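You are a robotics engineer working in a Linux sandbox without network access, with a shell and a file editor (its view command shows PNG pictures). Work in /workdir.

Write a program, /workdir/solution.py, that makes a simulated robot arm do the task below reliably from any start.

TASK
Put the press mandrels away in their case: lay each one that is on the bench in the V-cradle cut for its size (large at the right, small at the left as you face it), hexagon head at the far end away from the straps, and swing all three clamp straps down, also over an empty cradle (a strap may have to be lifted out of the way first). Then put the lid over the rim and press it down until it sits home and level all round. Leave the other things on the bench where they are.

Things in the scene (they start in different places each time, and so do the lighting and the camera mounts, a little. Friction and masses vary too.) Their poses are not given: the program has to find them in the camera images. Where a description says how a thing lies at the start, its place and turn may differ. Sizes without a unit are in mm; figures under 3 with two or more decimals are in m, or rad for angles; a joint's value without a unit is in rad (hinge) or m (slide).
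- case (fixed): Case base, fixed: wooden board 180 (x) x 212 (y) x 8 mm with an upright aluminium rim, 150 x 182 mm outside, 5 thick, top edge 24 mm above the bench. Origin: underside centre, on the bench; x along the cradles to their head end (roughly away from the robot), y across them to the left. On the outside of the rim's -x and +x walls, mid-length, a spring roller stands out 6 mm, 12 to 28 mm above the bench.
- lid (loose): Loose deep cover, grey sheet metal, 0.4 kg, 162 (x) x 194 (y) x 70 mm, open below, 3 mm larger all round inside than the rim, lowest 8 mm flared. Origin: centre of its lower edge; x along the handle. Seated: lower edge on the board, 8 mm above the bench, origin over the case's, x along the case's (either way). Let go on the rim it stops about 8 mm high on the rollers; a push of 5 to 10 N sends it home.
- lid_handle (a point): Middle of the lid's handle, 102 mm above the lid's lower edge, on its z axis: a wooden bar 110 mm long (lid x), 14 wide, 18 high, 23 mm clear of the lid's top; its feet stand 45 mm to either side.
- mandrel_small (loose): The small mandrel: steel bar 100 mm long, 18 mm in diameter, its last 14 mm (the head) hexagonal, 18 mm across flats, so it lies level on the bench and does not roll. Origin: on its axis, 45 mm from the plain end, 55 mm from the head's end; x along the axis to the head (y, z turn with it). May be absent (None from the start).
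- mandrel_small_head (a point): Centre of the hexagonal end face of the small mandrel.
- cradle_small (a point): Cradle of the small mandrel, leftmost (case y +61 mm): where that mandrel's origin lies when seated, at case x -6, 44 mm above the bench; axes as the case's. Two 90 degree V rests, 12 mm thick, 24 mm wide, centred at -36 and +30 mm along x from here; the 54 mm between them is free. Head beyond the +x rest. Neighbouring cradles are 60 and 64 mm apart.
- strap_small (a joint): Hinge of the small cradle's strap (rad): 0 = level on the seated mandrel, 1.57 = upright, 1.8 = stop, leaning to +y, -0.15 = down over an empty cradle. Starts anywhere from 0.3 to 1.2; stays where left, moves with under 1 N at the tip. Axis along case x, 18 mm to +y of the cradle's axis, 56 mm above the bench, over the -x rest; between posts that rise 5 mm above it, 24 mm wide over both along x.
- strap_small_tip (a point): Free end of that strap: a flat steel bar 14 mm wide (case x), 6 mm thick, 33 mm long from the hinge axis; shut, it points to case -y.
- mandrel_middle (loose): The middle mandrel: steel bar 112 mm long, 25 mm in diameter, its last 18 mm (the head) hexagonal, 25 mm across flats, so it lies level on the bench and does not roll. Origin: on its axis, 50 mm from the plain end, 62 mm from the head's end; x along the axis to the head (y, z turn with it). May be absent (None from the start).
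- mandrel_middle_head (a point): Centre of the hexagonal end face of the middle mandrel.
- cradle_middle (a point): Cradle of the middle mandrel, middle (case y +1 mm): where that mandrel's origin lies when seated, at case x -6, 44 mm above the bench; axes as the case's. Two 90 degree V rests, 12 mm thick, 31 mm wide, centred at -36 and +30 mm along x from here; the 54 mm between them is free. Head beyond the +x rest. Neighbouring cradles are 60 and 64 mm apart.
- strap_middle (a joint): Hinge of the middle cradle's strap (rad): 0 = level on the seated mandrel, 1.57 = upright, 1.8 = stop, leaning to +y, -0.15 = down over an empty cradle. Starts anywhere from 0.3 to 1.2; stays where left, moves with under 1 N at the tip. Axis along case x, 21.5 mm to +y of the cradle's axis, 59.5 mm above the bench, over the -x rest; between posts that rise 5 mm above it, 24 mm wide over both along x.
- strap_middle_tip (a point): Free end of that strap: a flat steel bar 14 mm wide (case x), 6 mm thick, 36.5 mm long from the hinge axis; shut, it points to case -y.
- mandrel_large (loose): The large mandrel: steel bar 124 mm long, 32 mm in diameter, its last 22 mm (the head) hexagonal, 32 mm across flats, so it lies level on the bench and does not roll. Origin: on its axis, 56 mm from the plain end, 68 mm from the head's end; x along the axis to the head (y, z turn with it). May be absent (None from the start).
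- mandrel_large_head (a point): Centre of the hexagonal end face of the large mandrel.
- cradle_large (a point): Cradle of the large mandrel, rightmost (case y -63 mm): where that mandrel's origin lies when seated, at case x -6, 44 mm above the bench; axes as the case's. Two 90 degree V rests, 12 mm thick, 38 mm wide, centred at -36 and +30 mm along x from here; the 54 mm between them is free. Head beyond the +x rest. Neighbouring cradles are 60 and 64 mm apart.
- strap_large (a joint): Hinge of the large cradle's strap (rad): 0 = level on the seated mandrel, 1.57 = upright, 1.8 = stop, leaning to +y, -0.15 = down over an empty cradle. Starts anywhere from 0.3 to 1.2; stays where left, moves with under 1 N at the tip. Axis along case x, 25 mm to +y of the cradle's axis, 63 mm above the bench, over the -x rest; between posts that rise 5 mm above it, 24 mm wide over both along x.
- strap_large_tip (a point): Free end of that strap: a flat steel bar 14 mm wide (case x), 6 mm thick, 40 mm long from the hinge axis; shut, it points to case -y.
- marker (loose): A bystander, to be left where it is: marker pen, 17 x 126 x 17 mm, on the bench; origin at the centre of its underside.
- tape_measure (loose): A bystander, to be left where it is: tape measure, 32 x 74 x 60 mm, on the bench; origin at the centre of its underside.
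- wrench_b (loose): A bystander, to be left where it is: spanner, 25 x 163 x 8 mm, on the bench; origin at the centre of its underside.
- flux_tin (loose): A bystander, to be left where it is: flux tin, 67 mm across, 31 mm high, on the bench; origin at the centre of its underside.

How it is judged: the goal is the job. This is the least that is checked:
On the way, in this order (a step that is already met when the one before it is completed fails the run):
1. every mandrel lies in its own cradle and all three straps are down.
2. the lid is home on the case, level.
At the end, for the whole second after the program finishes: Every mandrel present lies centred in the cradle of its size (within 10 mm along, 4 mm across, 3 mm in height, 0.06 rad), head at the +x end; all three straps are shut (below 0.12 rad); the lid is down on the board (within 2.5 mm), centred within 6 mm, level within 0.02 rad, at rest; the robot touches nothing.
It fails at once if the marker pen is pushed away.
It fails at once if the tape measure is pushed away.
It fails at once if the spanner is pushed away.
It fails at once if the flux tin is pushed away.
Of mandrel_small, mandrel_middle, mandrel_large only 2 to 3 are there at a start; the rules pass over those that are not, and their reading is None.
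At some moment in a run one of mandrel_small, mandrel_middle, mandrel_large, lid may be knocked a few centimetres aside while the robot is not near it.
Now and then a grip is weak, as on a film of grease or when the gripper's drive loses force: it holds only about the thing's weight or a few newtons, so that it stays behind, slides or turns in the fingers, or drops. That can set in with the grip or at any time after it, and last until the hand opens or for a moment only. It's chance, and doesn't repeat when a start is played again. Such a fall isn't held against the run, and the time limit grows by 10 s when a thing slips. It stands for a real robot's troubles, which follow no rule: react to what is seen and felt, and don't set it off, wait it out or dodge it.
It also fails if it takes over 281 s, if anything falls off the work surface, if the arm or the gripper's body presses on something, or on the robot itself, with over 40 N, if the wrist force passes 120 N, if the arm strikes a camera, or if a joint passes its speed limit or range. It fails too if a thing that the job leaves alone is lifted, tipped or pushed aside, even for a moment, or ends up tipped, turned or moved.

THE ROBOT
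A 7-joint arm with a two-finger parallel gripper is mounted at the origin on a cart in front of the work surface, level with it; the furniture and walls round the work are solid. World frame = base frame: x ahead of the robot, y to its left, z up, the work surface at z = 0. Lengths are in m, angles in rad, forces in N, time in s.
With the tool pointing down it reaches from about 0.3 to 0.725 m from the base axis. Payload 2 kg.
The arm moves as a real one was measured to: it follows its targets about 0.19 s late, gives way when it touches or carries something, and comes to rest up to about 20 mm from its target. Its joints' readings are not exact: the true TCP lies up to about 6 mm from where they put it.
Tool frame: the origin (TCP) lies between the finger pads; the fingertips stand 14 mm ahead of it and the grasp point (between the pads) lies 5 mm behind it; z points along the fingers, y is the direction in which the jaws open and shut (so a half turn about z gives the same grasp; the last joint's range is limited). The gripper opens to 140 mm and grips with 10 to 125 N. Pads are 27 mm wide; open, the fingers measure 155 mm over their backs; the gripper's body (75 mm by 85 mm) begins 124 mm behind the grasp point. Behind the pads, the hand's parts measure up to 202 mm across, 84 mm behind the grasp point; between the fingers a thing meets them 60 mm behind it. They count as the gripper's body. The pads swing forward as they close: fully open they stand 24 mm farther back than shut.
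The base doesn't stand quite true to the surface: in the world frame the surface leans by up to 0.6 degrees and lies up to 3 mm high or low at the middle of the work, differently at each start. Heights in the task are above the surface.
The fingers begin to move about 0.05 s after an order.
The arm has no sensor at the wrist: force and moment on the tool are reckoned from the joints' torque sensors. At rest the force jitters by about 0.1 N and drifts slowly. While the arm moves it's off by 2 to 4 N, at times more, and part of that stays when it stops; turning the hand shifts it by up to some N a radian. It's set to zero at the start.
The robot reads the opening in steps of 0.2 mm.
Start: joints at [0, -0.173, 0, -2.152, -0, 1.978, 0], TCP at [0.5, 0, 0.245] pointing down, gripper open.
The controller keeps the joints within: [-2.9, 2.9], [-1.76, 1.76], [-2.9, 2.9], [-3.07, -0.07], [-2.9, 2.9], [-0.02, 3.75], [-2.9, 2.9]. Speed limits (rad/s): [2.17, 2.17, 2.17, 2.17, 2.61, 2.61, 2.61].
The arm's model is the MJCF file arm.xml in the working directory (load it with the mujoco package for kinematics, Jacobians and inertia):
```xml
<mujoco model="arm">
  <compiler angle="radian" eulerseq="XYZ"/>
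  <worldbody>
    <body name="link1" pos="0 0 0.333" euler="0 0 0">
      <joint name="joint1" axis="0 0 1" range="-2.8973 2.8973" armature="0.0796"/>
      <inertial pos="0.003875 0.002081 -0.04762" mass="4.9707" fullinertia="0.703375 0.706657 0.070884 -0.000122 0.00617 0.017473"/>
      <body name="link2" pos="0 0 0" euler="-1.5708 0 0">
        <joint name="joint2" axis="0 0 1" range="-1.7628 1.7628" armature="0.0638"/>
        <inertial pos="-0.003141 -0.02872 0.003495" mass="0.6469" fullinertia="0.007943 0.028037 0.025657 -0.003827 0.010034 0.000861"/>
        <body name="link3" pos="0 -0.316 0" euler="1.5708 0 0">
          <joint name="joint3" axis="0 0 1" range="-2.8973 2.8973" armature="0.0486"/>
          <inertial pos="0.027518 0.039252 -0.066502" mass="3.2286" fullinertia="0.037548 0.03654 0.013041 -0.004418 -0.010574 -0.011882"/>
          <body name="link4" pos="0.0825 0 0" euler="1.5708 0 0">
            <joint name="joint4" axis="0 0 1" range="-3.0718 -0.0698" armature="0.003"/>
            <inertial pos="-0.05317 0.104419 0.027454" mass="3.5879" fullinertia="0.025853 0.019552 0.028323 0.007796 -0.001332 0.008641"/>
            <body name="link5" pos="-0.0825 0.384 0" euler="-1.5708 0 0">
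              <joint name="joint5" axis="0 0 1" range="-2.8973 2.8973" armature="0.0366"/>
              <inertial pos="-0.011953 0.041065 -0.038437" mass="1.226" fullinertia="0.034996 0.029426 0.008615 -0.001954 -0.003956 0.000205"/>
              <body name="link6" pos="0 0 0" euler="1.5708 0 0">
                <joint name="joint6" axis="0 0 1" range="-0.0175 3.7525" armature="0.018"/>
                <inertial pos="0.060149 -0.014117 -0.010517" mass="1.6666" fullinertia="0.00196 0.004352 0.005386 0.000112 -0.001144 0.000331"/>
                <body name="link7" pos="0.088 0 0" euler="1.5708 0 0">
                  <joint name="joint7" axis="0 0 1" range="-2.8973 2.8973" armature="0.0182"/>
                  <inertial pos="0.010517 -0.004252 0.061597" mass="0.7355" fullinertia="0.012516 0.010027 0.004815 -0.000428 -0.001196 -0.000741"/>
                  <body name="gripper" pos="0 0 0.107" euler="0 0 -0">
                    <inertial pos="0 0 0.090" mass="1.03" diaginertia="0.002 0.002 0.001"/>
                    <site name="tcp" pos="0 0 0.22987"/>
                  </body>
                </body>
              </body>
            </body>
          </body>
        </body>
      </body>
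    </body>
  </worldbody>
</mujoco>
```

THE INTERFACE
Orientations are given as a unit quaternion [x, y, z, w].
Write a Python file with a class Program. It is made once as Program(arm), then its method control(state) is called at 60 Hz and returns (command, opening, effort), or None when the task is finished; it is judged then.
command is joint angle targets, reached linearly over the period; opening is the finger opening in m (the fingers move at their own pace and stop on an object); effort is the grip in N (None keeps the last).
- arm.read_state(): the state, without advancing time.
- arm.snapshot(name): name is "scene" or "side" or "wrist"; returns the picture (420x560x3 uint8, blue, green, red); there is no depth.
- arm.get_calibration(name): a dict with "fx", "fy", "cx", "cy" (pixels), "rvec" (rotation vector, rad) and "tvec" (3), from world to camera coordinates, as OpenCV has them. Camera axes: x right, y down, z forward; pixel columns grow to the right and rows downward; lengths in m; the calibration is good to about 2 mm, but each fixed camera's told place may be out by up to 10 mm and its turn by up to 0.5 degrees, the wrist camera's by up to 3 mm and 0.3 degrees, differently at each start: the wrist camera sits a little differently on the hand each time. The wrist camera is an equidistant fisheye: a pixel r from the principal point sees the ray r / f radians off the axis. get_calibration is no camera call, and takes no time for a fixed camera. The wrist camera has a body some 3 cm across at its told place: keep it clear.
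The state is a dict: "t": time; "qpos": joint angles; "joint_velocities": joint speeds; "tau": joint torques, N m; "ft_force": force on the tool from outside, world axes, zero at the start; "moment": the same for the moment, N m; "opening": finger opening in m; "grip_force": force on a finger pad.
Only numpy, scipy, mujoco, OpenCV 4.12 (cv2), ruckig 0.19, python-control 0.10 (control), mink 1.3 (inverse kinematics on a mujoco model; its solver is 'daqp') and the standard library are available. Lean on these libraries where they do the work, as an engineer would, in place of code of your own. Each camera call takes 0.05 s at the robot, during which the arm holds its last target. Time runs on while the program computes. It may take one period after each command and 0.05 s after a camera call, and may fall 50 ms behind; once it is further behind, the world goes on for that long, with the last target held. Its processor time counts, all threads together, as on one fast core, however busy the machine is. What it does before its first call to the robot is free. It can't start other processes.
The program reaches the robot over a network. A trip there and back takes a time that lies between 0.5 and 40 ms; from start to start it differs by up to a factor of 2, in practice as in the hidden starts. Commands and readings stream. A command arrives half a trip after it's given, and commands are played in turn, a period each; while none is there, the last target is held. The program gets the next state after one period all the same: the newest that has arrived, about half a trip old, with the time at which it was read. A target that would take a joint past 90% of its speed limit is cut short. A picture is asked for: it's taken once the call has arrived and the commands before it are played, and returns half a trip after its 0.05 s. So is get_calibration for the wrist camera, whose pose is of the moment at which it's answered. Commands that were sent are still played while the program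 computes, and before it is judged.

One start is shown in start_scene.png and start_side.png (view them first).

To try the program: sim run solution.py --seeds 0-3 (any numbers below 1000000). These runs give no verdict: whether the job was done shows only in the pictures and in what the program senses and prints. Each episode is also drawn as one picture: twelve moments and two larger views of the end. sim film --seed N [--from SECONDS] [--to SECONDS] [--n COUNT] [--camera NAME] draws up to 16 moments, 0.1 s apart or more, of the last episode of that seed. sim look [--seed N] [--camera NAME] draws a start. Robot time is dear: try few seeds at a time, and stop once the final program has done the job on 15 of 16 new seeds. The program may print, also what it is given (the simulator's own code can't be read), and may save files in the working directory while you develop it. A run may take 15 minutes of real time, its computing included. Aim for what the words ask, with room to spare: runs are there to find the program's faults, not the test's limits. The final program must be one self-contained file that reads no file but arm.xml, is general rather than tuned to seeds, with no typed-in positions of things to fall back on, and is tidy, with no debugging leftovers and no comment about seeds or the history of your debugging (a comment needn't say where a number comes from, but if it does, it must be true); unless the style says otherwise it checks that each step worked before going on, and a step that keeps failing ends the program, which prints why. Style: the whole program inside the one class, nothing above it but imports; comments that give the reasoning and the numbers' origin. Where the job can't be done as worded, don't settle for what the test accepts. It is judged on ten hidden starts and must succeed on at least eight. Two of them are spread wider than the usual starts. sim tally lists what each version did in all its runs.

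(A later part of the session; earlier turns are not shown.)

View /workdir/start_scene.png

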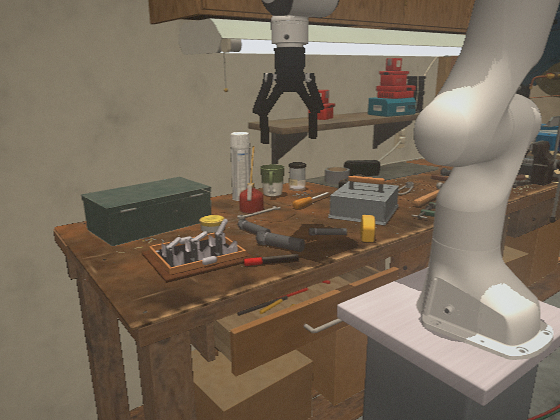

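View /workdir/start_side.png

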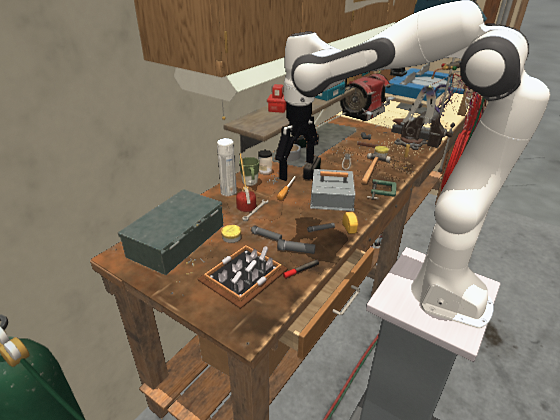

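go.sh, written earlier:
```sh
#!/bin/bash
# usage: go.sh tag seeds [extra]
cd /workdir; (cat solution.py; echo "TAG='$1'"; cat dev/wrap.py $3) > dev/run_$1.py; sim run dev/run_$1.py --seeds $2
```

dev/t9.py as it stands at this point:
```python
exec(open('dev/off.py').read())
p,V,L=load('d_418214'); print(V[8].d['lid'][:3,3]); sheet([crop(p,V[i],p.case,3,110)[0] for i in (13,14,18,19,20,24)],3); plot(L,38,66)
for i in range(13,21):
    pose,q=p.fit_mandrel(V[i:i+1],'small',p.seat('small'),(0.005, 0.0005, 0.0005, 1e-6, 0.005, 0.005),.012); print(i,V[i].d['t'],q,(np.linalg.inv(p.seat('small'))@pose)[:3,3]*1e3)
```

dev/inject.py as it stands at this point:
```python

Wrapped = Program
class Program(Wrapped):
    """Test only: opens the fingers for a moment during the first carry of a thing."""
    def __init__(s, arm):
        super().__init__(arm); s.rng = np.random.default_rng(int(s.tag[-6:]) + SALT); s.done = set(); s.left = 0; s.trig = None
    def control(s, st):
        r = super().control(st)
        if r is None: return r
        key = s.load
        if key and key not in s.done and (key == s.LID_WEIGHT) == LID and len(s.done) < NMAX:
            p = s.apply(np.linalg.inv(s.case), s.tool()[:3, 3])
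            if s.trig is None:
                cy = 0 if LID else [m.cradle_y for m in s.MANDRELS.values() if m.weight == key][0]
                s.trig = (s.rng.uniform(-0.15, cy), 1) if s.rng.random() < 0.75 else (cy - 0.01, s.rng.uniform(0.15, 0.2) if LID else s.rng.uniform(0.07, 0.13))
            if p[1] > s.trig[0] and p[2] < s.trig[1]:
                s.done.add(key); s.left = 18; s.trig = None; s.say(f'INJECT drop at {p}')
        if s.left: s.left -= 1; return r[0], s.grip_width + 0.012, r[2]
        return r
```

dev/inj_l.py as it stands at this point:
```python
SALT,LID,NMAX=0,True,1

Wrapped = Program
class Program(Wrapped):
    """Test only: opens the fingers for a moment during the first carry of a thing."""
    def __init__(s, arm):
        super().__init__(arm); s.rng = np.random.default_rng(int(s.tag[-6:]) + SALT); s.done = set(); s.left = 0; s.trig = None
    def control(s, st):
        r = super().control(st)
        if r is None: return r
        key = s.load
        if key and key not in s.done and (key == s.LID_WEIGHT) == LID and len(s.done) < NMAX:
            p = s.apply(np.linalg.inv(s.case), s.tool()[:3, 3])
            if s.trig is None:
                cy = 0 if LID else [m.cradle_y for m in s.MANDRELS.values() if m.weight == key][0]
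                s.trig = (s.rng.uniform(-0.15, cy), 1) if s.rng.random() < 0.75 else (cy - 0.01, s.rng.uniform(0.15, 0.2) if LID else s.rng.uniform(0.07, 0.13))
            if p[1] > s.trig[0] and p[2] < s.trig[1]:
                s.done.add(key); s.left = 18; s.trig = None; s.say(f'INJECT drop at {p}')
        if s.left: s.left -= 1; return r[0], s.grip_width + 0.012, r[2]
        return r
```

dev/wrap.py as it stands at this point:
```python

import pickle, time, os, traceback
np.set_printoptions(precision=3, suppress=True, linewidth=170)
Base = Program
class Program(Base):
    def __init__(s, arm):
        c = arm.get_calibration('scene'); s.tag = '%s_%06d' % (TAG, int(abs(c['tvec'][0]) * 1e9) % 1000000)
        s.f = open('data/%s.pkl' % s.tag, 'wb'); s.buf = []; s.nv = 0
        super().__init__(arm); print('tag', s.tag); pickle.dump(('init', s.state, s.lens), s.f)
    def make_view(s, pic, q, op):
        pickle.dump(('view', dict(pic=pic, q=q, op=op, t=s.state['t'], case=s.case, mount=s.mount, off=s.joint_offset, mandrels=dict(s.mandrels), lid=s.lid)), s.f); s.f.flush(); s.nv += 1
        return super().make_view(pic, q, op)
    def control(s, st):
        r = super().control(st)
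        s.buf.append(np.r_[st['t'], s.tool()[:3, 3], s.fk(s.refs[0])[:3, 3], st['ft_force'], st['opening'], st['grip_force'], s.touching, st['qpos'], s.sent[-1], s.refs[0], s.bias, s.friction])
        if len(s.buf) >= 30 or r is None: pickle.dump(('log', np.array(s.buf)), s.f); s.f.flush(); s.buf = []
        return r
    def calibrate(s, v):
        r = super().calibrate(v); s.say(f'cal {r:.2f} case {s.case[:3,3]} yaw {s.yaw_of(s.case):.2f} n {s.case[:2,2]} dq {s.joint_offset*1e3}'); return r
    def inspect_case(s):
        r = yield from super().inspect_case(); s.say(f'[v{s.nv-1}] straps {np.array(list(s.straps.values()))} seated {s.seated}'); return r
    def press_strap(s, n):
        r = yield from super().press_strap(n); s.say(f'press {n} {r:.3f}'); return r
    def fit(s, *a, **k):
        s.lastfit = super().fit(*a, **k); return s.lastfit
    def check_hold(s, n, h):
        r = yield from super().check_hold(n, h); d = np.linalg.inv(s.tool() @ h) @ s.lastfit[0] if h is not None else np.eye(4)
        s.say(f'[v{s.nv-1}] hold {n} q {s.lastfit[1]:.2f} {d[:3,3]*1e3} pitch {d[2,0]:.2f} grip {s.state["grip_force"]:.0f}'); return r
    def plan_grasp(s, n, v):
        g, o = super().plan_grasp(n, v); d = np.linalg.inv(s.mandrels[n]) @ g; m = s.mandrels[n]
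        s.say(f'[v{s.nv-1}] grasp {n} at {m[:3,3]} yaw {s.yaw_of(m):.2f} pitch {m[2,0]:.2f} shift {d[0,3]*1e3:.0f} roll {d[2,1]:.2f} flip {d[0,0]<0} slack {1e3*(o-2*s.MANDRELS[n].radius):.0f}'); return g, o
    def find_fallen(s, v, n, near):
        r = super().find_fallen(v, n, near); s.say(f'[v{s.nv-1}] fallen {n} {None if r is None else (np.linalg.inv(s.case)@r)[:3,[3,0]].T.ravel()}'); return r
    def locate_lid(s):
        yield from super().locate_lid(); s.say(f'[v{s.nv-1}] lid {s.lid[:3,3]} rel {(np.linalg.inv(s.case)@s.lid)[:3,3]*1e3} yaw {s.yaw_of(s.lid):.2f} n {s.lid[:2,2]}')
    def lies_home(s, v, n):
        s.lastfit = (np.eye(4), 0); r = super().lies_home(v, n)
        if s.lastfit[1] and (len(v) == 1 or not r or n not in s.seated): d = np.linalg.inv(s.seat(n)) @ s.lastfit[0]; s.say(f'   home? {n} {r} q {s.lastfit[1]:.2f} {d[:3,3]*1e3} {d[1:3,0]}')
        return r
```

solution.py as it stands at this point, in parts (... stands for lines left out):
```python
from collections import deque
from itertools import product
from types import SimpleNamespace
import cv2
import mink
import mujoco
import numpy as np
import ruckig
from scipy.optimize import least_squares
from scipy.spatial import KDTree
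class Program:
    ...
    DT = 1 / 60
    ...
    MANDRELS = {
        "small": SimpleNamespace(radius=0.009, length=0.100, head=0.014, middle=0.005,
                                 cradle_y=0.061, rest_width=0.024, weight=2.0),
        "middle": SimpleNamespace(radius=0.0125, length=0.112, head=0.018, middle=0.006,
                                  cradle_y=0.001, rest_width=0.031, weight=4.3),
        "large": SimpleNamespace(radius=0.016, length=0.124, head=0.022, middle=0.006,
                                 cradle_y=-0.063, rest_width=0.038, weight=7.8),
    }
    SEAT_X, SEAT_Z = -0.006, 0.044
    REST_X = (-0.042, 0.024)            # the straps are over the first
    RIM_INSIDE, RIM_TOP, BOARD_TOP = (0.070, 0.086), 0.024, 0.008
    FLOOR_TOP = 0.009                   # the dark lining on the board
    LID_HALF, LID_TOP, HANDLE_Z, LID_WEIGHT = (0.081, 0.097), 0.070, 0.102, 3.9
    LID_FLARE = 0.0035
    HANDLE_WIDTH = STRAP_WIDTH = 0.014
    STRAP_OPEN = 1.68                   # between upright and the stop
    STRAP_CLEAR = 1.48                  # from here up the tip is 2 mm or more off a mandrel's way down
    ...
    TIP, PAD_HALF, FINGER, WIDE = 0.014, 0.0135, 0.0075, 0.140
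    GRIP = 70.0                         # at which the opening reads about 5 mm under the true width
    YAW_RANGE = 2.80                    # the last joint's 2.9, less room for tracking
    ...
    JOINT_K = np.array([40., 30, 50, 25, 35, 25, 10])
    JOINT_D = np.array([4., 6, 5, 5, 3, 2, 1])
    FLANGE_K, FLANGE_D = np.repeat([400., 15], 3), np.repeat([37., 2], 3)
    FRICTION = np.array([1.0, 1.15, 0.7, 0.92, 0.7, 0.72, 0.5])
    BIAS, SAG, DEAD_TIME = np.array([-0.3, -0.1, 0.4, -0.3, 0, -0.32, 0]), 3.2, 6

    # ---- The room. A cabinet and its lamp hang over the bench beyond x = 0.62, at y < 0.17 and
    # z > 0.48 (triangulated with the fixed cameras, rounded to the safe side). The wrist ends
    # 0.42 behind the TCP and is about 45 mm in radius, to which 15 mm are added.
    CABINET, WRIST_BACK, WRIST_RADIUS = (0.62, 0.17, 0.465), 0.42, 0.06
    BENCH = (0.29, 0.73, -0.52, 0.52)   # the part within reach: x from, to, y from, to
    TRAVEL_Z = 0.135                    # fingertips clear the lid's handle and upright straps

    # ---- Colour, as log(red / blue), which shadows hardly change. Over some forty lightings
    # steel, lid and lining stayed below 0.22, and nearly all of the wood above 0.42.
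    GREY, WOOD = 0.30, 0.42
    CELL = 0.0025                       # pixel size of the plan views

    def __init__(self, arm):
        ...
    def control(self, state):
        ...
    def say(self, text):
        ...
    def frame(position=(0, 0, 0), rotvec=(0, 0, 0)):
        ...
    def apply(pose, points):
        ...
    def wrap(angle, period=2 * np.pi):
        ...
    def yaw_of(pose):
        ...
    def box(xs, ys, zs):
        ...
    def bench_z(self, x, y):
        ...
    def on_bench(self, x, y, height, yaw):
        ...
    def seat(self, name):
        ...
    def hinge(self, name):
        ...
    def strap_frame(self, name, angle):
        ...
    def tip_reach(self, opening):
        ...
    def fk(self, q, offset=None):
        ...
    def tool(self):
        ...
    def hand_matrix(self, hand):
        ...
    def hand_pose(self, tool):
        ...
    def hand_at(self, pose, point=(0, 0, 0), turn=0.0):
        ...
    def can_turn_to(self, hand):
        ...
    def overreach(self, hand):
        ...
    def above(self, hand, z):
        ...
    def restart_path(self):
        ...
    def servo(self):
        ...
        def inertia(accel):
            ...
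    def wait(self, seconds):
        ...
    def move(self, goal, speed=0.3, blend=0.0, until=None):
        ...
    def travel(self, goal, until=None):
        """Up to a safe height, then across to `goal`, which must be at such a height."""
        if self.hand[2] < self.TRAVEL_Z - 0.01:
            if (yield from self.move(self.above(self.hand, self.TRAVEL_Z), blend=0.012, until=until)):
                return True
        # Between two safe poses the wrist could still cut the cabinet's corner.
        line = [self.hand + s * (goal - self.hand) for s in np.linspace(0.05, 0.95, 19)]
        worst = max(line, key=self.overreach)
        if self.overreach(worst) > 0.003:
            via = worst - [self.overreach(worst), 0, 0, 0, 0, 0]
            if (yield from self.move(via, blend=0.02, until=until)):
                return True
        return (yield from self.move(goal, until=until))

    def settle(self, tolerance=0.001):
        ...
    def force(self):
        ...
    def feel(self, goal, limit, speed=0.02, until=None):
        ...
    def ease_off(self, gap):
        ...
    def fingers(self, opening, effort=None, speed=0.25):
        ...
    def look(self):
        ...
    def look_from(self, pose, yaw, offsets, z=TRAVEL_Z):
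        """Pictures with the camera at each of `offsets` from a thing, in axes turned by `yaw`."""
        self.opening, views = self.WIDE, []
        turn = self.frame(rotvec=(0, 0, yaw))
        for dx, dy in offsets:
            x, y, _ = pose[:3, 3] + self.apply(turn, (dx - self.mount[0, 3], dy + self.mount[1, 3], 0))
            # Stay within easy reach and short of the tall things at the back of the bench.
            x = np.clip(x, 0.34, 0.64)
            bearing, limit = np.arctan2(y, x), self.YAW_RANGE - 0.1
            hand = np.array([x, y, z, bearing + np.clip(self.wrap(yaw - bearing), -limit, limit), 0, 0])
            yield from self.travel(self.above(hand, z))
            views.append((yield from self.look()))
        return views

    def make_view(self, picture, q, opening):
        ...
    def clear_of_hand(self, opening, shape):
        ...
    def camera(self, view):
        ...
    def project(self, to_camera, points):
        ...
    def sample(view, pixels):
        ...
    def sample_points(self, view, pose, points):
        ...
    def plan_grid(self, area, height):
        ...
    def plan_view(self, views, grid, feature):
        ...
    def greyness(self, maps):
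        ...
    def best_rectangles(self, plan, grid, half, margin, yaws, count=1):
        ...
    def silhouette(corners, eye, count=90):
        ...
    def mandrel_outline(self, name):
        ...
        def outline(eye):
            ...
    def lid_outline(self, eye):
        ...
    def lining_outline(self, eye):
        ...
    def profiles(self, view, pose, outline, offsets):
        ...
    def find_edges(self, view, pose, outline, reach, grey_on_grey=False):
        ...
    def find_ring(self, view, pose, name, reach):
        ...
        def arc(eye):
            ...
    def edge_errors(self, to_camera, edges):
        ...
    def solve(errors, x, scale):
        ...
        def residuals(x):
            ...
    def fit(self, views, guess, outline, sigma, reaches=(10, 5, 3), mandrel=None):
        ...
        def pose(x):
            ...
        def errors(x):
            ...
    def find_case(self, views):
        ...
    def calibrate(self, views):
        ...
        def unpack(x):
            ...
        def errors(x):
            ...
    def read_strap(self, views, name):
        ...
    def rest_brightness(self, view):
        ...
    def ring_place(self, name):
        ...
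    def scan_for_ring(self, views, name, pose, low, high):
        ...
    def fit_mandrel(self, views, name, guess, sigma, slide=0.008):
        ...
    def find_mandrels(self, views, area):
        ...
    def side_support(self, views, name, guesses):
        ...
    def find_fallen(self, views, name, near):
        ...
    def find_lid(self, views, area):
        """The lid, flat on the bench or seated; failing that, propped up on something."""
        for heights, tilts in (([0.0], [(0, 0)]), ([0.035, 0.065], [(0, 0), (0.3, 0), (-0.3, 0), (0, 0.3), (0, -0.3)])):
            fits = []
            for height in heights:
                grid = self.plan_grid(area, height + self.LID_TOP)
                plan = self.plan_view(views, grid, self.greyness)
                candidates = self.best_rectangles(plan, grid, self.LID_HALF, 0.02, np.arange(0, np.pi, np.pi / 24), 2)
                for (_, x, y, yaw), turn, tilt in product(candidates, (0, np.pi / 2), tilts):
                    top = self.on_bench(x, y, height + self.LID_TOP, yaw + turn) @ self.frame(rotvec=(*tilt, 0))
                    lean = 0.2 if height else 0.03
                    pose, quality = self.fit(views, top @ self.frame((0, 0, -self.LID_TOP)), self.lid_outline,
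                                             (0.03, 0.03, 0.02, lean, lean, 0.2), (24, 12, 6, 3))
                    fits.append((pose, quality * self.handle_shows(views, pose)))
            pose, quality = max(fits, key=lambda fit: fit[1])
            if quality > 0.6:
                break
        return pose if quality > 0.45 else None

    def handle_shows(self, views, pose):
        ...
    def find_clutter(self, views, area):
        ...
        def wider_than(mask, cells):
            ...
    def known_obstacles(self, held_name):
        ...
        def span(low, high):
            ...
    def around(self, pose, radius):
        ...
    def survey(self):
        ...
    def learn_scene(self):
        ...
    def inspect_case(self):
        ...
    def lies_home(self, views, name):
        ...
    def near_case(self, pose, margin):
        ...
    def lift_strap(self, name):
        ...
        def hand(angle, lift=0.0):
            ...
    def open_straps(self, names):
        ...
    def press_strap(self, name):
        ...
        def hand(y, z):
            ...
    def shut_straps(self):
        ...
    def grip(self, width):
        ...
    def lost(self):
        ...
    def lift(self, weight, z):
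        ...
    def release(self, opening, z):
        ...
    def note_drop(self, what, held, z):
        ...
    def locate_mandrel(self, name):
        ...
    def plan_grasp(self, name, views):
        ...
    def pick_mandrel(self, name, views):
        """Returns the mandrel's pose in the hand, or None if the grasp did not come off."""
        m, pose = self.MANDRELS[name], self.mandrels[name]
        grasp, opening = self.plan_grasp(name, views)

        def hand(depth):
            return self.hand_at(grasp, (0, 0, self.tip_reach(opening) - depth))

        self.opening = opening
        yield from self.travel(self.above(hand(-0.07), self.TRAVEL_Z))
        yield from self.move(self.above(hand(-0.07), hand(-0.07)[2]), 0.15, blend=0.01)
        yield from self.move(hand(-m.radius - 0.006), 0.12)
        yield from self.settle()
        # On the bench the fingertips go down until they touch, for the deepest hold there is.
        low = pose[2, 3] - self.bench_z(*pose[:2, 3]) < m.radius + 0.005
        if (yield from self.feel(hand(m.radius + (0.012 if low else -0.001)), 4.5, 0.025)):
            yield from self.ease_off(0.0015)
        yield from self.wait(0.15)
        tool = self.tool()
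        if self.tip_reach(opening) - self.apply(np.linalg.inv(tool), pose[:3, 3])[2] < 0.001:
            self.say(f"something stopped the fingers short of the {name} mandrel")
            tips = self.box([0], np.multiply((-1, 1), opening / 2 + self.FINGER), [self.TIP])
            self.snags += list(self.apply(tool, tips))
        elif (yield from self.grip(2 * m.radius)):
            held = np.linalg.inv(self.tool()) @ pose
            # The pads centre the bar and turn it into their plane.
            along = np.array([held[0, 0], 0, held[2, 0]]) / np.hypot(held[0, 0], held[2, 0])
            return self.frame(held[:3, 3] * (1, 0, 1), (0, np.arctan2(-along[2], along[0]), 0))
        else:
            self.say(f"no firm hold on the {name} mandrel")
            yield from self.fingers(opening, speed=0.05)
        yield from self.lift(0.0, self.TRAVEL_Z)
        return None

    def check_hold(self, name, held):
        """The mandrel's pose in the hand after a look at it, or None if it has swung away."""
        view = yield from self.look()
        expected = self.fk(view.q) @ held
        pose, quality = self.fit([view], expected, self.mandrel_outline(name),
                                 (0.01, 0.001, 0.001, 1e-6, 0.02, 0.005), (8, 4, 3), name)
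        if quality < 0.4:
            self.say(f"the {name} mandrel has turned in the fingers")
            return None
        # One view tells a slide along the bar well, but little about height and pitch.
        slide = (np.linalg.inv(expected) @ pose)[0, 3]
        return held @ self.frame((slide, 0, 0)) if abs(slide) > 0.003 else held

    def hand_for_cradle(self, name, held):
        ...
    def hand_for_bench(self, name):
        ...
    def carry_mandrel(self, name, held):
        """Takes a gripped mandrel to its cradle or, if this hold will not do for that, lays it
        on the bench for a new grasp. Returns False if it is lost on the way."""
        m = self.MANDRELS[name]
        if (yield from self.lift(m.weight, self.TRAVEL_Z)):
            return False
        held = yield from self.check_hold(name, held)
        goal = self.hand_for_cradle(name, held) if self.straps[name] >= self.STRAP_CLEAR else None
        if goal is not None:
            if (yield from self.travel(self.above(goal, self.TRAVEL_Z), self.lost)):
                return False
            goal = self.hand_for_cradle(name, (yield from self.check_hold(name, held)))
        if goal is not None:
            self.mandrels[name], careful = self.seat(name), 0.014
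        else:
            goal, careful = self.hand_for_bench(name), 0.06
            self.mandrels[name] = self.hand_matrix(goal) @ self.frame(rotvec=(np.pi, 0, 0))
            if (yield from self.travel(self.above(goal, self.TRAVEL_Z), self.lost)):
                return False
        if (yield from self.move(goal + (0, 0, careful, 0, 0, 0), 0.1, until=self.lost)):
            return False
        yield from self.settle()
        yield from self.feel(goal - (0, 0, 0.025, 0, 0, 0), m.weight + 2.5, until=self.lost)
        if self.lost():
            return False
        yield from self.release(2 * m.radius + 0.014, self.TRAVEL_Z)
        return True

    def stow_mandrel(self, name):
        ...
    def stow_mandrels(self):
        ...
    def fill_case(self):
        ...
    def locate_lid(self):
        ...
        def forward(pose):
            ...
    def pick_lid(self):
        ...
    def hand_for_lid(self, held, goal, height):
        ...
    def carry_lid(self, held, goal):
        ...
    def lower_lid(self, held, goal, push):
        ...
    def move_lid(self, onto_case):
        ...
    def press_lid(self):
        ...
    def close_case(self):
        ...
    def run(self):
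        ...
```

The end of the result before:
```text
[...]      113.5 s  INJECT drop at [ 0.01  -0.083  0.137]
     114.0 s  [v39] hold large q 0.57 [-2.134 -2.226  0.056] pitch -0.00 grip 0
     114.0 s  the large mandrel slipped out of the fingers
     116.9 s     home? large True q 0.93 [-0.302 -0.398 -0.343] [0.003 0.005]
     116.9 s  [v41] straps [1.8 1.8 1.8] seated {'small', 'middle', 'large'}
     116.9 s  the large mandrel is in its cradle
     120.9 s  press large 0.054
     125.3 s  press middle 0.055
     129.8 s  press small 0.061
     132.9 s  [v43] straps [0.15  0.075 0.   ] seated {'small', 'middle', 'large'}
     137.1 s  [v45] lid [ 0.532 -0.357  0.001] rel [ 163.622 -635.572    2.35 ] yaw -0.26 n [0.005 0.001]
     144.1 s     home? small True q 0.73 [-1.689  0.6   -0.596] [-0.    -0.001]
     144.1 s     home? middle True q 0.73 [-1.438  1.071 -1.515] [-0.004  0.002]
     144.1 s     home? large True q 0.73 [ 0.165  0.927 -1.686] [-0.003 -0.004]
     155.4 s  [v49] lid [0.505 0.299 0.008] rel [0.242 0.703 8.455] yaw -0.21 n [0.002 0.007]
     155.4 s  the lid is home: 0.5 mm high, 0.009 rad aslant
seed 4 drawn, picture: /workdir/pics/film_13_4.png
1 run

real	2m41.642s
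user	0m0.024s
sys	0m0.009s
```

```bash
cd /workdir; cat > dev/t10.py <<'EOF'
exec(open('dev/off.py').read())
def edges(p,im,M,v,pose,ol,r=3,g=False):
    e=p.find_edges(v,pose,ol,r,g); err=p.edge_errors(np.linalg.inv(p.camera(v))@pose,e)
    for u,n,d in zip(e.pixels@M[:,:2].T+M[:,2],e.normals,err): cv2.line(im,tuple(np.int32(u)),tuple(np.int32(u-n*d*30)),(0,0,255),1); cv2.circle(im,tuple(np.int32(u)),2,(0,255,0),-1)
I=[]
for tag,i in (('e_723706',26),('e_723706',30),('f_877852',48)):
    p,V,L=load(tag); l=p.find_lid(V[i:i+2],p.BENCH); print(l[:3,2],p.case[:3,2])
    for v in V[i:i+2]: im,M=crop(p,v,l,2,160); edges(p,im,M,v,l,p.lid_outline); I.append(im)
sheet(I[::2]+I[1::2],3)
EOF
python dev/t10.py
```

View /workdir/s.png

```text
[ 0.005 -0.002  1.   ] [ 0.006 -0.005  1.   ]
[0.006 0.    1.   ] [ 0.006 -0.005  1.   ]
[0.002 0.007 1.   ] [ 0.004 -0.001  1.   ]
```

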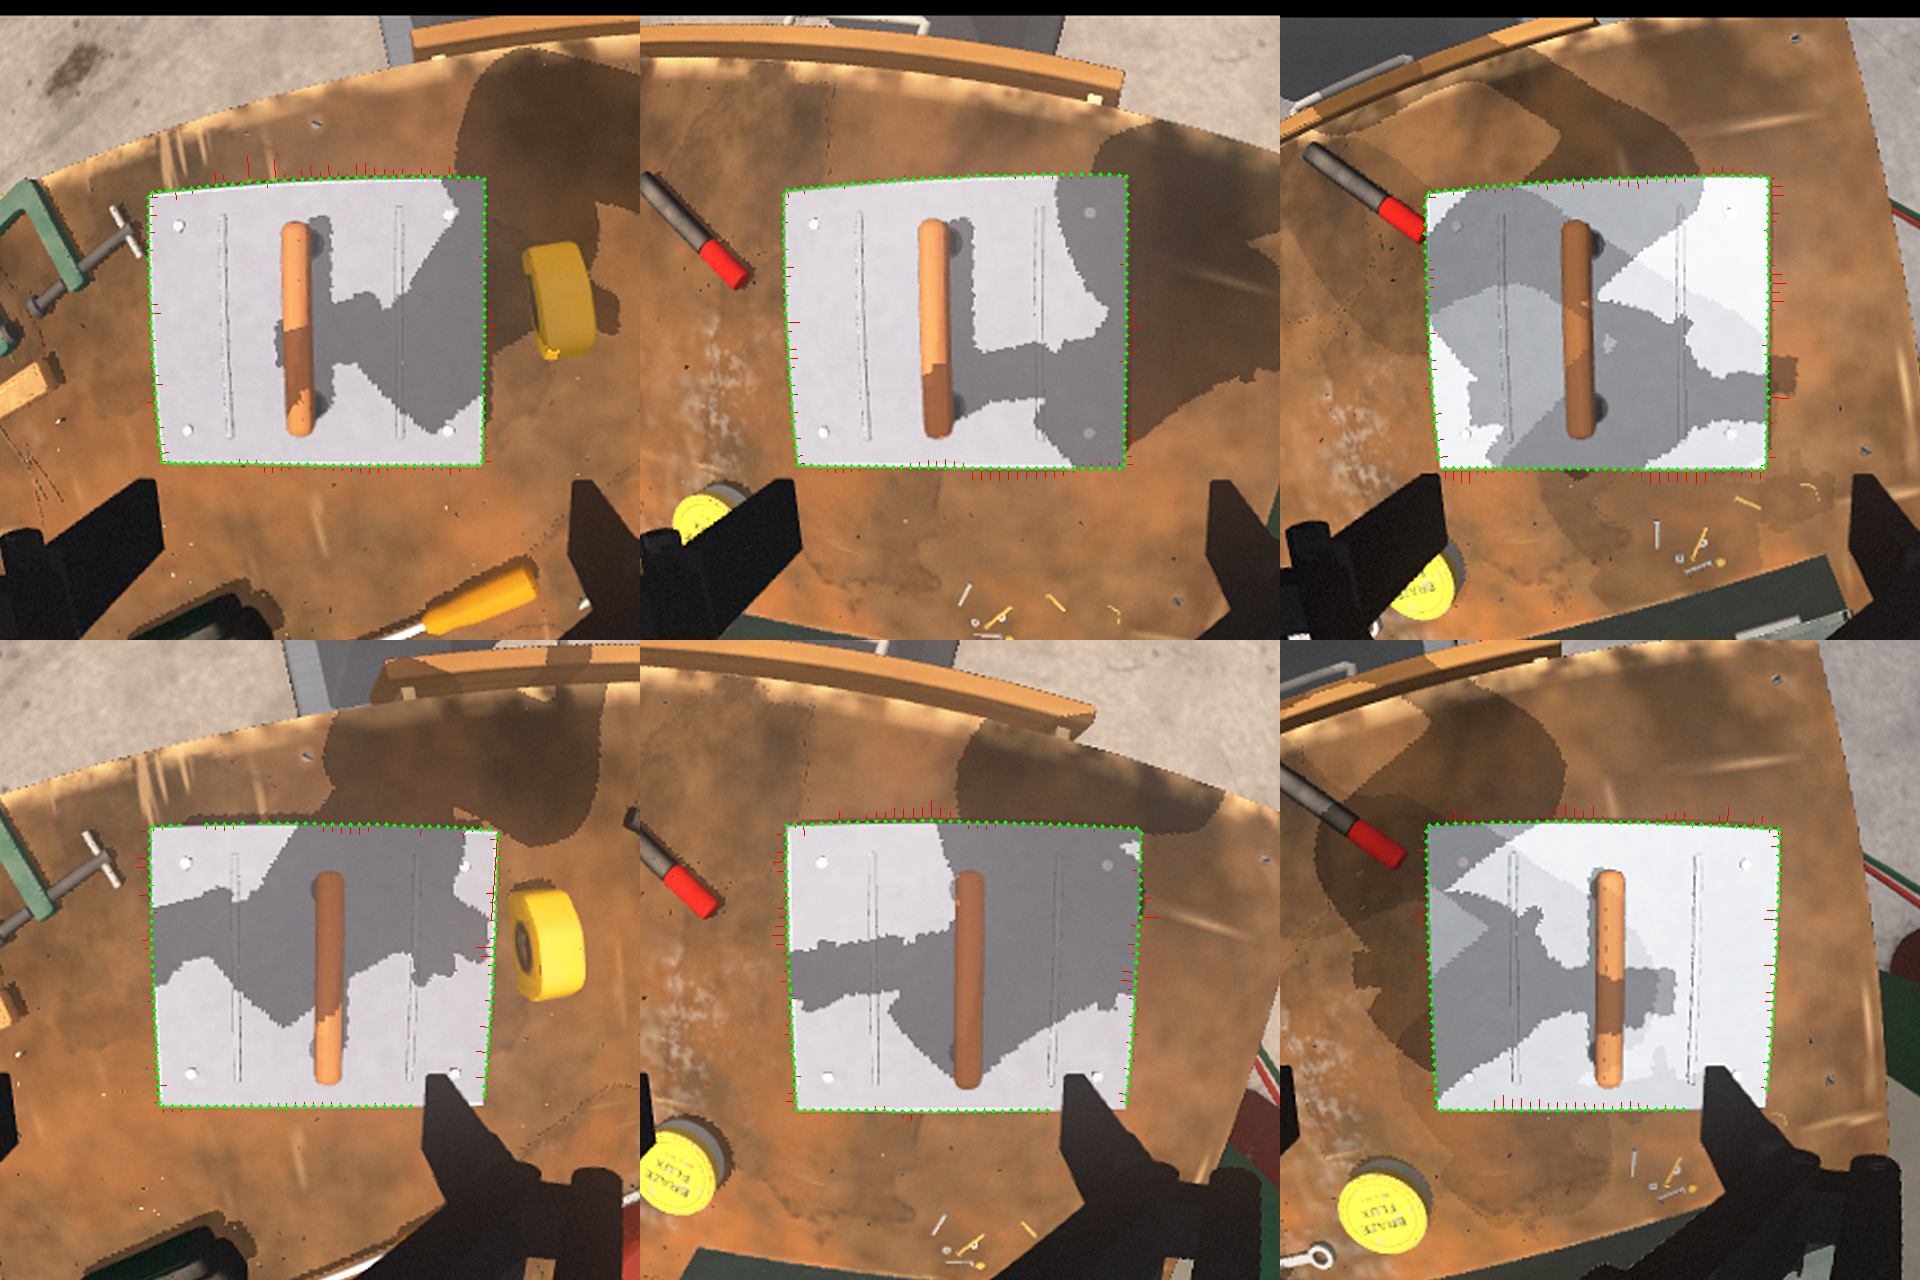

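```bash
cd /workdir; python - <<'EOF'
s=open('solution.py').read()
def between(a,b,new):
    global s
    i=s.index(a); j=s.index(b,i) if b else len(s); s=s[:i]+new+s[j:]
def rep(a,b):
    global s
    assert a in s,a
    s=s.replace(a,b)
rep("""        return pose if quality > 0.45 else None
""","""        if quality < 0.45:
            return None
        return self.fit(views, pose, self.lid_outline, (0.01, 0.01, 0.01, 0.1, 0.1, 0.1), (4, 3, 3))[0]
""")
rep("""            x = np.clip(x, 0.34, 0.64)
""","""            x, y = np.array([np.clip(x, 0.34, 0.62), y]) * min(1, (self.REACH - 0.04) / np.hypot(x, y))
""")
rep("""    TRAVEL_Z = 0.135 ""","""    REACH = 0.76                        # 3 cm short of a straight elbow at the travel height
    TRAVEL_Z = 0.135 """)
rep("""        if self.hand[2] < self.TRAVEL_Z - 0.01:
""","""        if not 0.27 < np.hypot(*goal[:2]) < self.REACH:
            raise RuntimeError(f"({goal[0]:.2f}, {goal[1]:.2f}) is out of reach")
        if self.hand[2] < self.TRAVEL_Z - 0.01:
""")
rep("""        if quality < 0.4:
            self.say(f"the {name} mandrel has turned in the fingers")
            return None
""","""        if quality < 0.45 and not self.lost():
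            self.say(f"the {name} mandrel has turned in the fingers")
            return None
""")
between("        if goal is not None:\n            if (yield from self.travel(self.above(goal","        yield from self.settle()\n        yield from self.feel(goal - (0, 0, 0.025",'''        if goal is not None:
            # The second look is taken just over the cradle, where a fall does least harm.
            if ((yield from self.travel(self.above(goal, self.TRAVEL_Z), self.lost))
                    or (yield from self.move(goal + (0, 0, 0.02, 0, 0, 0), 0.12, until=self.lost))):
                return False
            goal = self.hand_for_cradle(name, (yield from self.check_hold(name, held)))
        if goal is not None:
            self.mandrels[name], careful = self.seat(name), 0.014
        else:
            # A mandrel that has turned may hang down by half its length.
            goal, careful = self.hand_for_bench(name), 0.06
            self.mandrels[name] = self.hand_matrix(goal) @ self.frame(rotvec=(np.pi, 0, 0))
            if (yield from self.travel(self.above(goal, self.TRAVEL_Z), self.lost)):
                return False
        if (yield from self.move(goal + (0, 0, careful, 0, 0, 0), 0.1, until=self.lost)):
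            return False
''')
open('solution.py','w').write(s)
s=open('dev/inject.py').read()
s=s.replace("s.trig = (s.rng.uniform(-0.15, cy), 1) if s.rng.random() < 0.75","s.trig = (s.rng.uniform(-0.13, cy - 0.02), 1) if s.rng.random() < 0.9")
open('dev/inject.py','w').write(s)
EOF
echo "SALT,LID,NMAX=1,False,3" | cat - dev/inject.py > dev/inj_m.py;  echo "SALT,LID,NMAX=0,True,1" | cat - dev/inject.py > dev/inj_l.py
sed -i "s/if s.lastfit\[1\] and (len(v) == 1 or not r or n not in s.seated)/if s.lastfit[1] and (s.lastfit[1] < .75 or not r)/" dev/wrap.py
time dev/go.sh g 7,8 dev/inj_m.py; time dev/go.sh h 9,13 dev/inj_l.py
```

```text
seed 7: stopped at 301.01 s: out of time (301.01 s, 8.82 s of it while the program computed)
  peaks (forces smoothed over 0.04 s; joint_speed as a share of its limit): {'wrist_N': 26.95, 'joint_speed': 0.73}
  printed:
    tag g_484227
      12.0 s  cal 0.76 case [0.499 0.321 0.002] yaw -0.14 n [-0.006 -0.008] dq [ 0.     3.057  4.985 -2.714 10.101 -5.063 31.663]
      12.0 s  mandrels on the bench: small, middle, large
      30.3 s  [v8] straps [1.8 1.8 1.8] seated set()
      33.1 s  [v10] grasp small at [0.446 0.058 0.009] yaw 1.18 pitch 0.01 shift 0 roll 0.00 flip False slack 18
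      39.5 s  [v11] hold small q 1.00 [ 0.963 -0.142 -0.007] pitch 0.00 grip 19
      40.4 s  the small mandrel slipped out of the fingers
      43.8 s  [v13] straps [1.8 1.8 1.8] seated set()
      48.8 s  [v17] grasp small at [0.45  0.061 0.009] yaw 1.16 pitch 0.01 shift 0 roll 0.00 flip False slack 18
      54.0 s  no firm hold on the small mandrel
      57.5 s  [v19] grasp small at [0.45  0.061 0.009] yaw 1.16 pitch 0.01 shift 0 roll 0.00 flip False slack 18
      64.0 s  [v20] hold small q 1.00 [ 0.997 -0.166 -0.01 ] pitch 0.00 grip 69
      65.0 s  INJECT drop at [-0.006 -0.086  0.135]
      65.6 s  the small mandrel slipped out of the fingers
      69.0 s  [v22] straps [1.8 1.8 1.8] seated set()
      72.4 s  [v25] fallen small [ 0.001 -0.034  0.017 -0.005  1.     0.01 ]
      76.8 s  [v28] fallen small [ 0.001 -0.034  0.017 -0.001  0.999 -0.033]
      76.8 s  [v28] grasp small at [0.495 0.287 0.019] yaw 1.43 pitch -0.02 shift 4 roll 0.15 flip False slack 12
      84.6 s  [v29] hold small q 1.00 [ 0.792 -0.089  0.034] pitch -0.00 grip 70
      95.0 s  [v31] straps [1.8 1.8 1.8] seated set()
      98.1 s  [v33] grasp small at [0.49  0.066 0.009] yaw 1.57 pitch 0.01 shift 0 roll 0.01 flip False slack 18
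     104.8 s  [v34] hold small q 1.00 [ 0.907 -0.189 -0.003] pitch 0.00 grip 69
     107.7 s  [v35] hold small q 1.00 [0.748 0.009 0.101] pitch -0.00 grip 69
     114.1 s  [v37] straps [1.8 1.8 1.8] seated {'small'}
     114.1 s  the small mandrel is in its cradle
     117.4 s  [v39] grasp middle at [ 0.431 -0.14   0.011] yaw 0.12 pitch 0.01 shift -18 roll -0.01 flip False slack 18
     124.4 s  [v40] hold middle q 1.00 [ 0.507 -0.291  0.165] pitch 0.01 grip 69
     126.0 s  INJECT drop at [-0.016 -0.086  0.135]
     126.5 s  the middle mandrel slipped out of the fingers
     129.5 s  [v42] straps [1.8 1.8 1.8] seated {'small'}
     132.9 s  [v45] fallen middle [ 0.008 -0.038  0.041  0.61   0.695  0.381]
     132.9 s  [v45] grasp middle at [0.501 0.282 0.043] yaw 0.71 pitch 0.39 shift -28 roll 0.08 flip False slack 7
     139.8 s  [v46] hold middle q 0.95 [ 0.228 -0.574  0.122] pitch 0.00 grip 68
     151.3 s  [v48] straps [1.8 1.8 1.8] seated {'small'}
     154.5 s  [v50] grasp middle at [0.475 0.027 0.012] yaw 1.59 pitch 0.01 shift 0 roll 0.01 flip False slack 18
     161.3 s  [v51] hold middle q 1.00 [ 0.795 -0.263 -0.067] pitch 0.00 grip 69
     164.2 s  [v52] hold middle q 0.97 [ 0.849 -0.024  0.057] pitch 0.00 grip 69
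     170.6 s  [v54] straps [1.8 1.8 1.8] seated {'middle', 'small'}
     170.6 s  the middle mandrel is in its cradle
     173.9 s  [v56] grasp large at [ 0.596 -0.063  0.014] yaw 1.56 pitch 0.00 shift 0 roll 0.01 flip False slack 18
     181.0 s  [v57] hold large q 1.00 [ 0.635 -0.077 -0.228] pitch 0.00 grip 69
     182.6 s  INJECT drop at [ 0.01  -0.086  0.136]
     183.5 s  the large mandrel slipped out of the fingers
     186.7 s  [v59] straps [1.8 1.8 1.8] seated {'middle', 'large', 'small'}
     186.7 s  the large mandrel is in its cradle
     190.7 s  press large -0.007
     195.3 s  press middle -0.012
     200.1 s  press small -0.019
     203.1 s  [v61] straps [0.15  0.075 0.   ] seated {'middle', 'large', 'small'}
     206.8 s  [v63] lid [ 0.517 -0.279 -0.003] rel [ 100.313 -591.966    0.37 ] yaw 1.20 n [-0.002 -0.013]
     213.6 s     home? large False q 0.92 [-7.484  0.002  0.364] [ 0.    -0.004]
     213.6 s  a mandrel seems to have moved: putting the lid back
     226.2 s  [v67] straps [0.15  0.075 0.   ] seated {'middle', 'large', 'small'}
     230.2 s  press large -0.006
     234.8 s  press middle -0.010
     239.2 s  press small -0.011
     242.3 s  [v69] straps [0.15  0.075 0.   ] seated {'middle', 'large', 'small'}
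     246.0 s  [v71] lid [ 0.517 -0.28  -0.003] rel [  99.788 -593.076    0.292] yaw 1.20 n [-0.003 -0.012]
     252.9 s     home? small True q 0.72 [-0.391  0.387 -0.516] [-0.005 -0.002]
     252.9 s     home? large False q 0.90 [-7.381  0.046  0.21 ] [ 0.001 -0.004]
     252.9 s  a mandrel seems to have moved: putting the lid back
     265.2 s  [v75] straps [0.15  0.075 0.   ] seated {'middle', 'large', 'small'}
     269.2 s  press large -0.006
     274.0 s  press middle -0.015
     278.5 s  press small -0.011
     281.7 s  [v77] straps [0.15  0.075 0.   ] seated {'middle', 'large', 'small'}
     285.8 s  [v79] lid [ 0.516 -0.281 -0.003] rel [  99.658 -593.271    0.23 ] yaw 1.20 n [-0.003 -0.009]
seed 8: ran (200.64 s, 7.42 s of it while the program computed)
  peaks (forces smoothed over 0.04 s; joint_speed as a share of its limit): {'wrist_N': 26.74, 'joint_speed': 0.75}
  printed:
    tag g_129175
      11.8 s  cal 0.77 case [0.585 0.309 0.001] yaw 0.14 n [ 0.001 -0.002] dq [ 0.    -0.292  2.789 -1.712 12.064 -5.915 24.4  ]
      11.8 s  mandrels on the bench: small, middle, large
      30.0 s  [v8] straps [1.725 1.725 1.8  ] seated set()
      34.0 s  [v10] grasp small at [0.49  0.058 0.009] yaw -2.43 pitch 0.00 shift 0 roll 0.00 flip False slack 18
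      40.3 s  [v11] hold small q 1.00 [ 0.357  0.4   -0.082] pitch 0.00 grip 69
      42.0 s  INJECT drop at [-0.047 -0.042  0.135]
      42.9 s  the small mandrel slipped out of the fingers
      45.8 s  [v13] straps [1.725 1.725 1.65 ] seated set()
      49.0 s  [v16] fallen small [-0.055  0.001  0.037  0.996 -0.078  0.039]
      49.0 s  [v16] grasp small at [0.53  0.302 0.038] yaw 0.07 pitch 0.04 shift -18 roll -0.00 flip False slack 18
      55.1 s  [v17] hold small q 0.90 [0.761 0.126 0.09 ] pitch -0.00 grip 68
      57.0 s  [v18] hold small q 0.90 [ 0.859 -0.011  0.073] pitch -0.00 grip 68
      63.1 s  [v20] straps [1.725 1.725 1.65 ] seated {'small'}
      63.1 s  the small mandrel is in its cradle
      66.7 s  [v22] grasp middle at [ 0.468 -0.163  0.014] yaw 2.76 pitch -0.00 shift 0 roll -0.00 flip True slack 18
      75.5 s  [v23] hold middle q 1.00 [-0.361  0.215  0.092] pitch 0.01 grip 69
      79.2 s  INJECT drop at [-0.004 -0.     0.121]
      79.8 s  the middle mandrel slipped out of the fingers
      85.0 s     home? middle False q 0.92 [-11.14   -0.543  -0.232] [-0.014  0.009]
      85.0 s  [v25] straps [1.725 1.725 1.65 ] seated {'small'}
      88.2 s  [v28] fallen middle [-0.011  0.     0.044  1.    -0.02  -0.017]
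      88.2 s  [v28] grasp middle at [0.574 0.308 0.045] yaw 0.12 pitch -0.02 shift 4 roll 0.00 flip False slack 18
      94.5 s  [v29] hold middle q 0.71 [-1.372  0.491  0.043] pitch -0.01 grip 68
     106.6 s  [v31] straps [1.725 1.725 1.65 ] seated {'small'}
     109.8 s  [v33] grasp middle at [ 0.417 -0.084  0.013] yaw 1.57 pitch -0.00 shift 0 roll -0.00 flip False slack 18
     116.6 s  [v34] hold middle q 0.97 [ 0.344  0.191 -0.09 ] pitch -0.00 grip 69
     119.6 s  [v35] hold middle q 0.66 [2.331 0.029 0.377] pitch -0.01 grip 69
     125.7 s  [v37] straps [1.725 1.725 1.65 ] seated {'middle', 'small'}
     125.7 s  the middle mandrel is in its cradle
     129.2 s  [v39] grasp large at [ 0.589 -0.127  0.016] yaw -1.37 pitch -0.01 shift 0 roll 0.00 flip False slack 18
     136.5 s  [v40] hold large q 1.00 [ 0.386  0.335 -0.478] pitch 0.00 grip 69
     138.3 s  INJECT drop at [-0.018 -0.092  0.135]
     139.2 s  the large mandrel slipped out of the fingers
     141.7 s  [v42] straps [1.725 1.725 1.65 ] seated {'middle', 'small'}
     145.0 s  [v45] fallen large [ 0.014 -0.063  0.044  1.    -0.001 -0.03 ]
     145.0 s  [v45] grasp large at [0.608 0.248 0.045] yaw 0.14 pitch -0.03 shift -18 roll -0.08 flip False slack 18
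     151.9 s  [v46] hold large q 0.94 [ 0.766 -0.03   0.226] pitch -0.01 grip 69
     153.8 s  [v47] hold large q 0.88 [0.462 0.07  0.333] pitch -0.01 grip 70
     160.0 s  [v49] straps [1.725 1.725 1.65 ] seated {'large', 'middle', 'small'}
     160.0 s  the large mandrel is in its cradle
     164.1 s  press large -0.040
     169.1 s  press middle -0.060
     173.7 s  press small -0.061
     176.2 s  [v51] straps [0.15 0.15 0.  ] seated {'large', 'middle', 'small'}
     180.3 s  [v53] lid [ 0.557 -0.296  0.001] rel [-114.853 -594.509    1.79 ] yaw -0.07 n [0.001 0.001]
     199.2 s  [v57] lid [0.585 0.31  0.009] rel [0.29  0.341 8.424] yaw 0.14 n [-0.004 -0.002]
     199.2 s  the lid is home: 0.4 mm high, 0.006 rad aslant
seed 7 drawn, picture: /workdir/pics/film_15_7.png
seed 8 drawn, picture: /workdir/pics/film_15_8.png
2 run
seed 9: ran (165.04 s, 3.67 s of it while the program computed)
  peaks (forces smoothed over 0.04 s; joint_speed as a share of its limit): {'wrist_N': 29.53, 'joint_speed': 0.53}
  printed:
    tag h_342688
      11.8 s  cal 0.77 case [ 0.53   0.231 -0.001] yaw 0.14 n [0.006 0.002] dq [ 0.     1.691  2.774 -0.878 11.657 -6.475 27.724]
      11.8 s  mandrels on the bench: middle, large
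      24.9 s  [v8] straps [0.9   1.725 1.725] seated set()
      28.2 s  [v10] grasp middle at [ 0.542 -0.138  0.012] yaw -1.80 pitch -0.00 shift 0 roll 0.01 flip False slack 18
      34.9 s  [v11] hold middle q 0.97 [ 0.261  0.381 -0.032] pitch -0.00 grip 69
      38.1 s  [v12] hold middle q 0.86 [1.604 0.394 0.645] pitch -0.01 grip 69
      44.5 s  [v14] straps [0.9   1.725 1.725] seated {'middle'}
      44.5 s  the middle mandrel is in its cradle
      47.6 s  [v16] grasp large at [0.444 0.012 0.016] yaw -1.26 pitch -0.02 shift 0 roll 0.01 flip False slack 18
      54.6 s  [v17] hold large q 0.98 [1.148 0.522 0.98 ] pitch -0.01 grip 69
      57.4 s  [v18] hold large q 0.98 [0.808 0.342 0.613] pitch -0.00 grip 69
      64.3 s  [v20] straps [0.9   1.725 1.725] seated {'middle', 'large'}
      64.3 s  the large mandrel is in its cradle
      74.9 s  press large -0.049
      79.5 s  press middle -0.058
      84.3 s  press small -0.183
      87.3 s     home? middle True q 0.74 [-3.102  0.008 -0.888] [ 0.    -0.006]
      87.3 s  [v25] straps [-0.075  0.15   0.   ] seated {'middle', 'large'}
      90.9 s  [v27] lid [ 0.48  -0.302  0.001] rel [-123.342 -520.668    0.891] yaw -0.12 n [0.008 0.002]
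      97.6 s     home? middle True q 0.71 [-2.377  0.654 -1.363] [-0.006  0.003]
      97.6 s     home? large True q 0.67 [-2.739  0.688 -1.912] [ 0.002 -0.001]
      98.4 s  INJECT drop at [-0.013 -0.106  0.198]
      98.9 s  the lid slipped out of the fingers
     101.6 s  [v30] lid [0.537 0.168 0.011] rel [ -1.433 -63.472  12.251] yaw 0.11 n [ 0.024 -0.111]
     118.9 s  [v33] straps [-0.075  0.15   0.   ] seated {'middle', 'large'}
     129.2 s  press large -0.044
     133.9 s  press middle -0.057
     138.6 s  press small -0.170
     141.5 s  [v38] straps [-0.075  0.15   0.075] seated {'middle', 'large'}
     145.1 s  [v40] lid [ 0.48  -0.301  0.001] rel [-123.244 -520.095    0.893] yaw -0.12 n [0.009 0.001]
     151.9 s     home? middle True q 0.70 [-2.376  0.707 -1.402] [-0.006  0.003]
     151.9 s     home? large True q 0.68 [-2.722  0.609 -1.838] [-0.001 -0.   ]
     163.6 s  [v44] lid [0.53  0.231 0.007] rel [ 0.052 -0.212  7.547] yaw 0.14 n [0.009 0.006]
     163.6 s  the lid is home: -0.5 mm high, 0.005 rad aslant
seed 13: ran (164.57 s, 3.61 s of it while the program computed)
  peaks (forces smoothed over 0.04 s; joint_speed as a share of its limit): {'wrist_N': 26.67, 'joint_speed': 0.64}
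  printed:
    tag h_548660
      12.1 s  cal 0.79 case [0.506 0.286 0.001] yaw -0.07 n [ 0.002 -0.007] dq [ 0.     1.057  3.145 -1.521 11.583 -4.162 27.611]
      12.1 s  mandrels on the bench: middle, large
      25.3 s  [v8] straps [0.675 1.8   1.8  ] seated set()
      28.6 s  [v10] grasp middle at [ 0.393 -0.169  0.012] yaw 1.18 pitch 0.00 shift 0 roll -0.08 flip False slack 18
      35.3 s  [v11] hold middle q 1.00 [ 0.781 -0.026 -0.316] pitch 0.00 grip 69
      38.4 s  [v12] hold middle q 1.00 [ 0.737  0.075 -0.389] pitch 0.00 grip 69
      44.9 s  [v14] straps [0.675 1.8   1.8  ] seated {'middle'}
      44.9 s  the middle mandrel is in its cradle
      47.6 s  [v16] grasp large at [0.565 0.048 0.015] yaw 0.45 pitch -0.02 shift -0 roll -0.01 flip False slack 18
      54.9 s  [v17] hold large q 1.00 [ 0.546 -0.003 -0.125] pitch 0.00 grip 69
      57.2 s  [v18] hold large q 0.98 [ 0.474  0.172 -0.107] pitch -0.00 grip 69
      64.0 s  [v20] straps [0.675 1.8   1.8  ] seated {'middle', 'large'}
      64.0 s  the large mandrel is in its cradle
      74.5 s  press large 0.004
      79.1 s  press middle -0.007
      83.8 s  press small -0.130
      87.0 s  [v25] straps [0.075 0.15  0.   ] seated {'middle', 'large'}
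      90.8 s  [v27] lid [ 0.497 -0.272 -0.   ] rel [  32.051 -556.823    2.768] yaw -0.41 n [0.005 0.002]
      98.1 s  INJECT drop at [-0.013 -0.119  0.198]
      98.7 s  the lid slipped out of the fingers
     101.3 s  [v30] lid [0.485 0.223 0.019] rel [-16.194 -63.726  19.138] yaw -0.14 n [-0.097 -0.104]
     118.6 s  [v33] straps [0.075 0.15  0.   ] seated {'middle', 'large'}
     129.1 s  press large 0.005
     133.7 s  press middle -0.005
     138.4 s  press small -0.121
     141.3 s  [v38] straps [0.075 0.15  0.075] seated {'middle', 'large'}
     145.0 s  [v40] lid [ 0.496 -0.273 -0.   ] rel [  31.104 -557.522    2.731] yaw -0.41 n [ 0.01  -0.002]
     163.1 s  [v44] lid [0.506 0.286 0.01 ] rel [0.22  0.32  9.245] yaw -0.07 n [-0.003 -0.001]
     163.1 s  the lid is home: 1.2 mm high, 0.007 rad aslant
seed 9 drawn, picture: /workdir/pics/film_17_9.png
seed 13 drawn, picture: /workdir/pics/film_17_13.png
2 run

real	5m27.226s
user	0m0.028s
sys	0m0.000s

real	3m13.716s
user	0m0.023s
sys	0m0.005s
```

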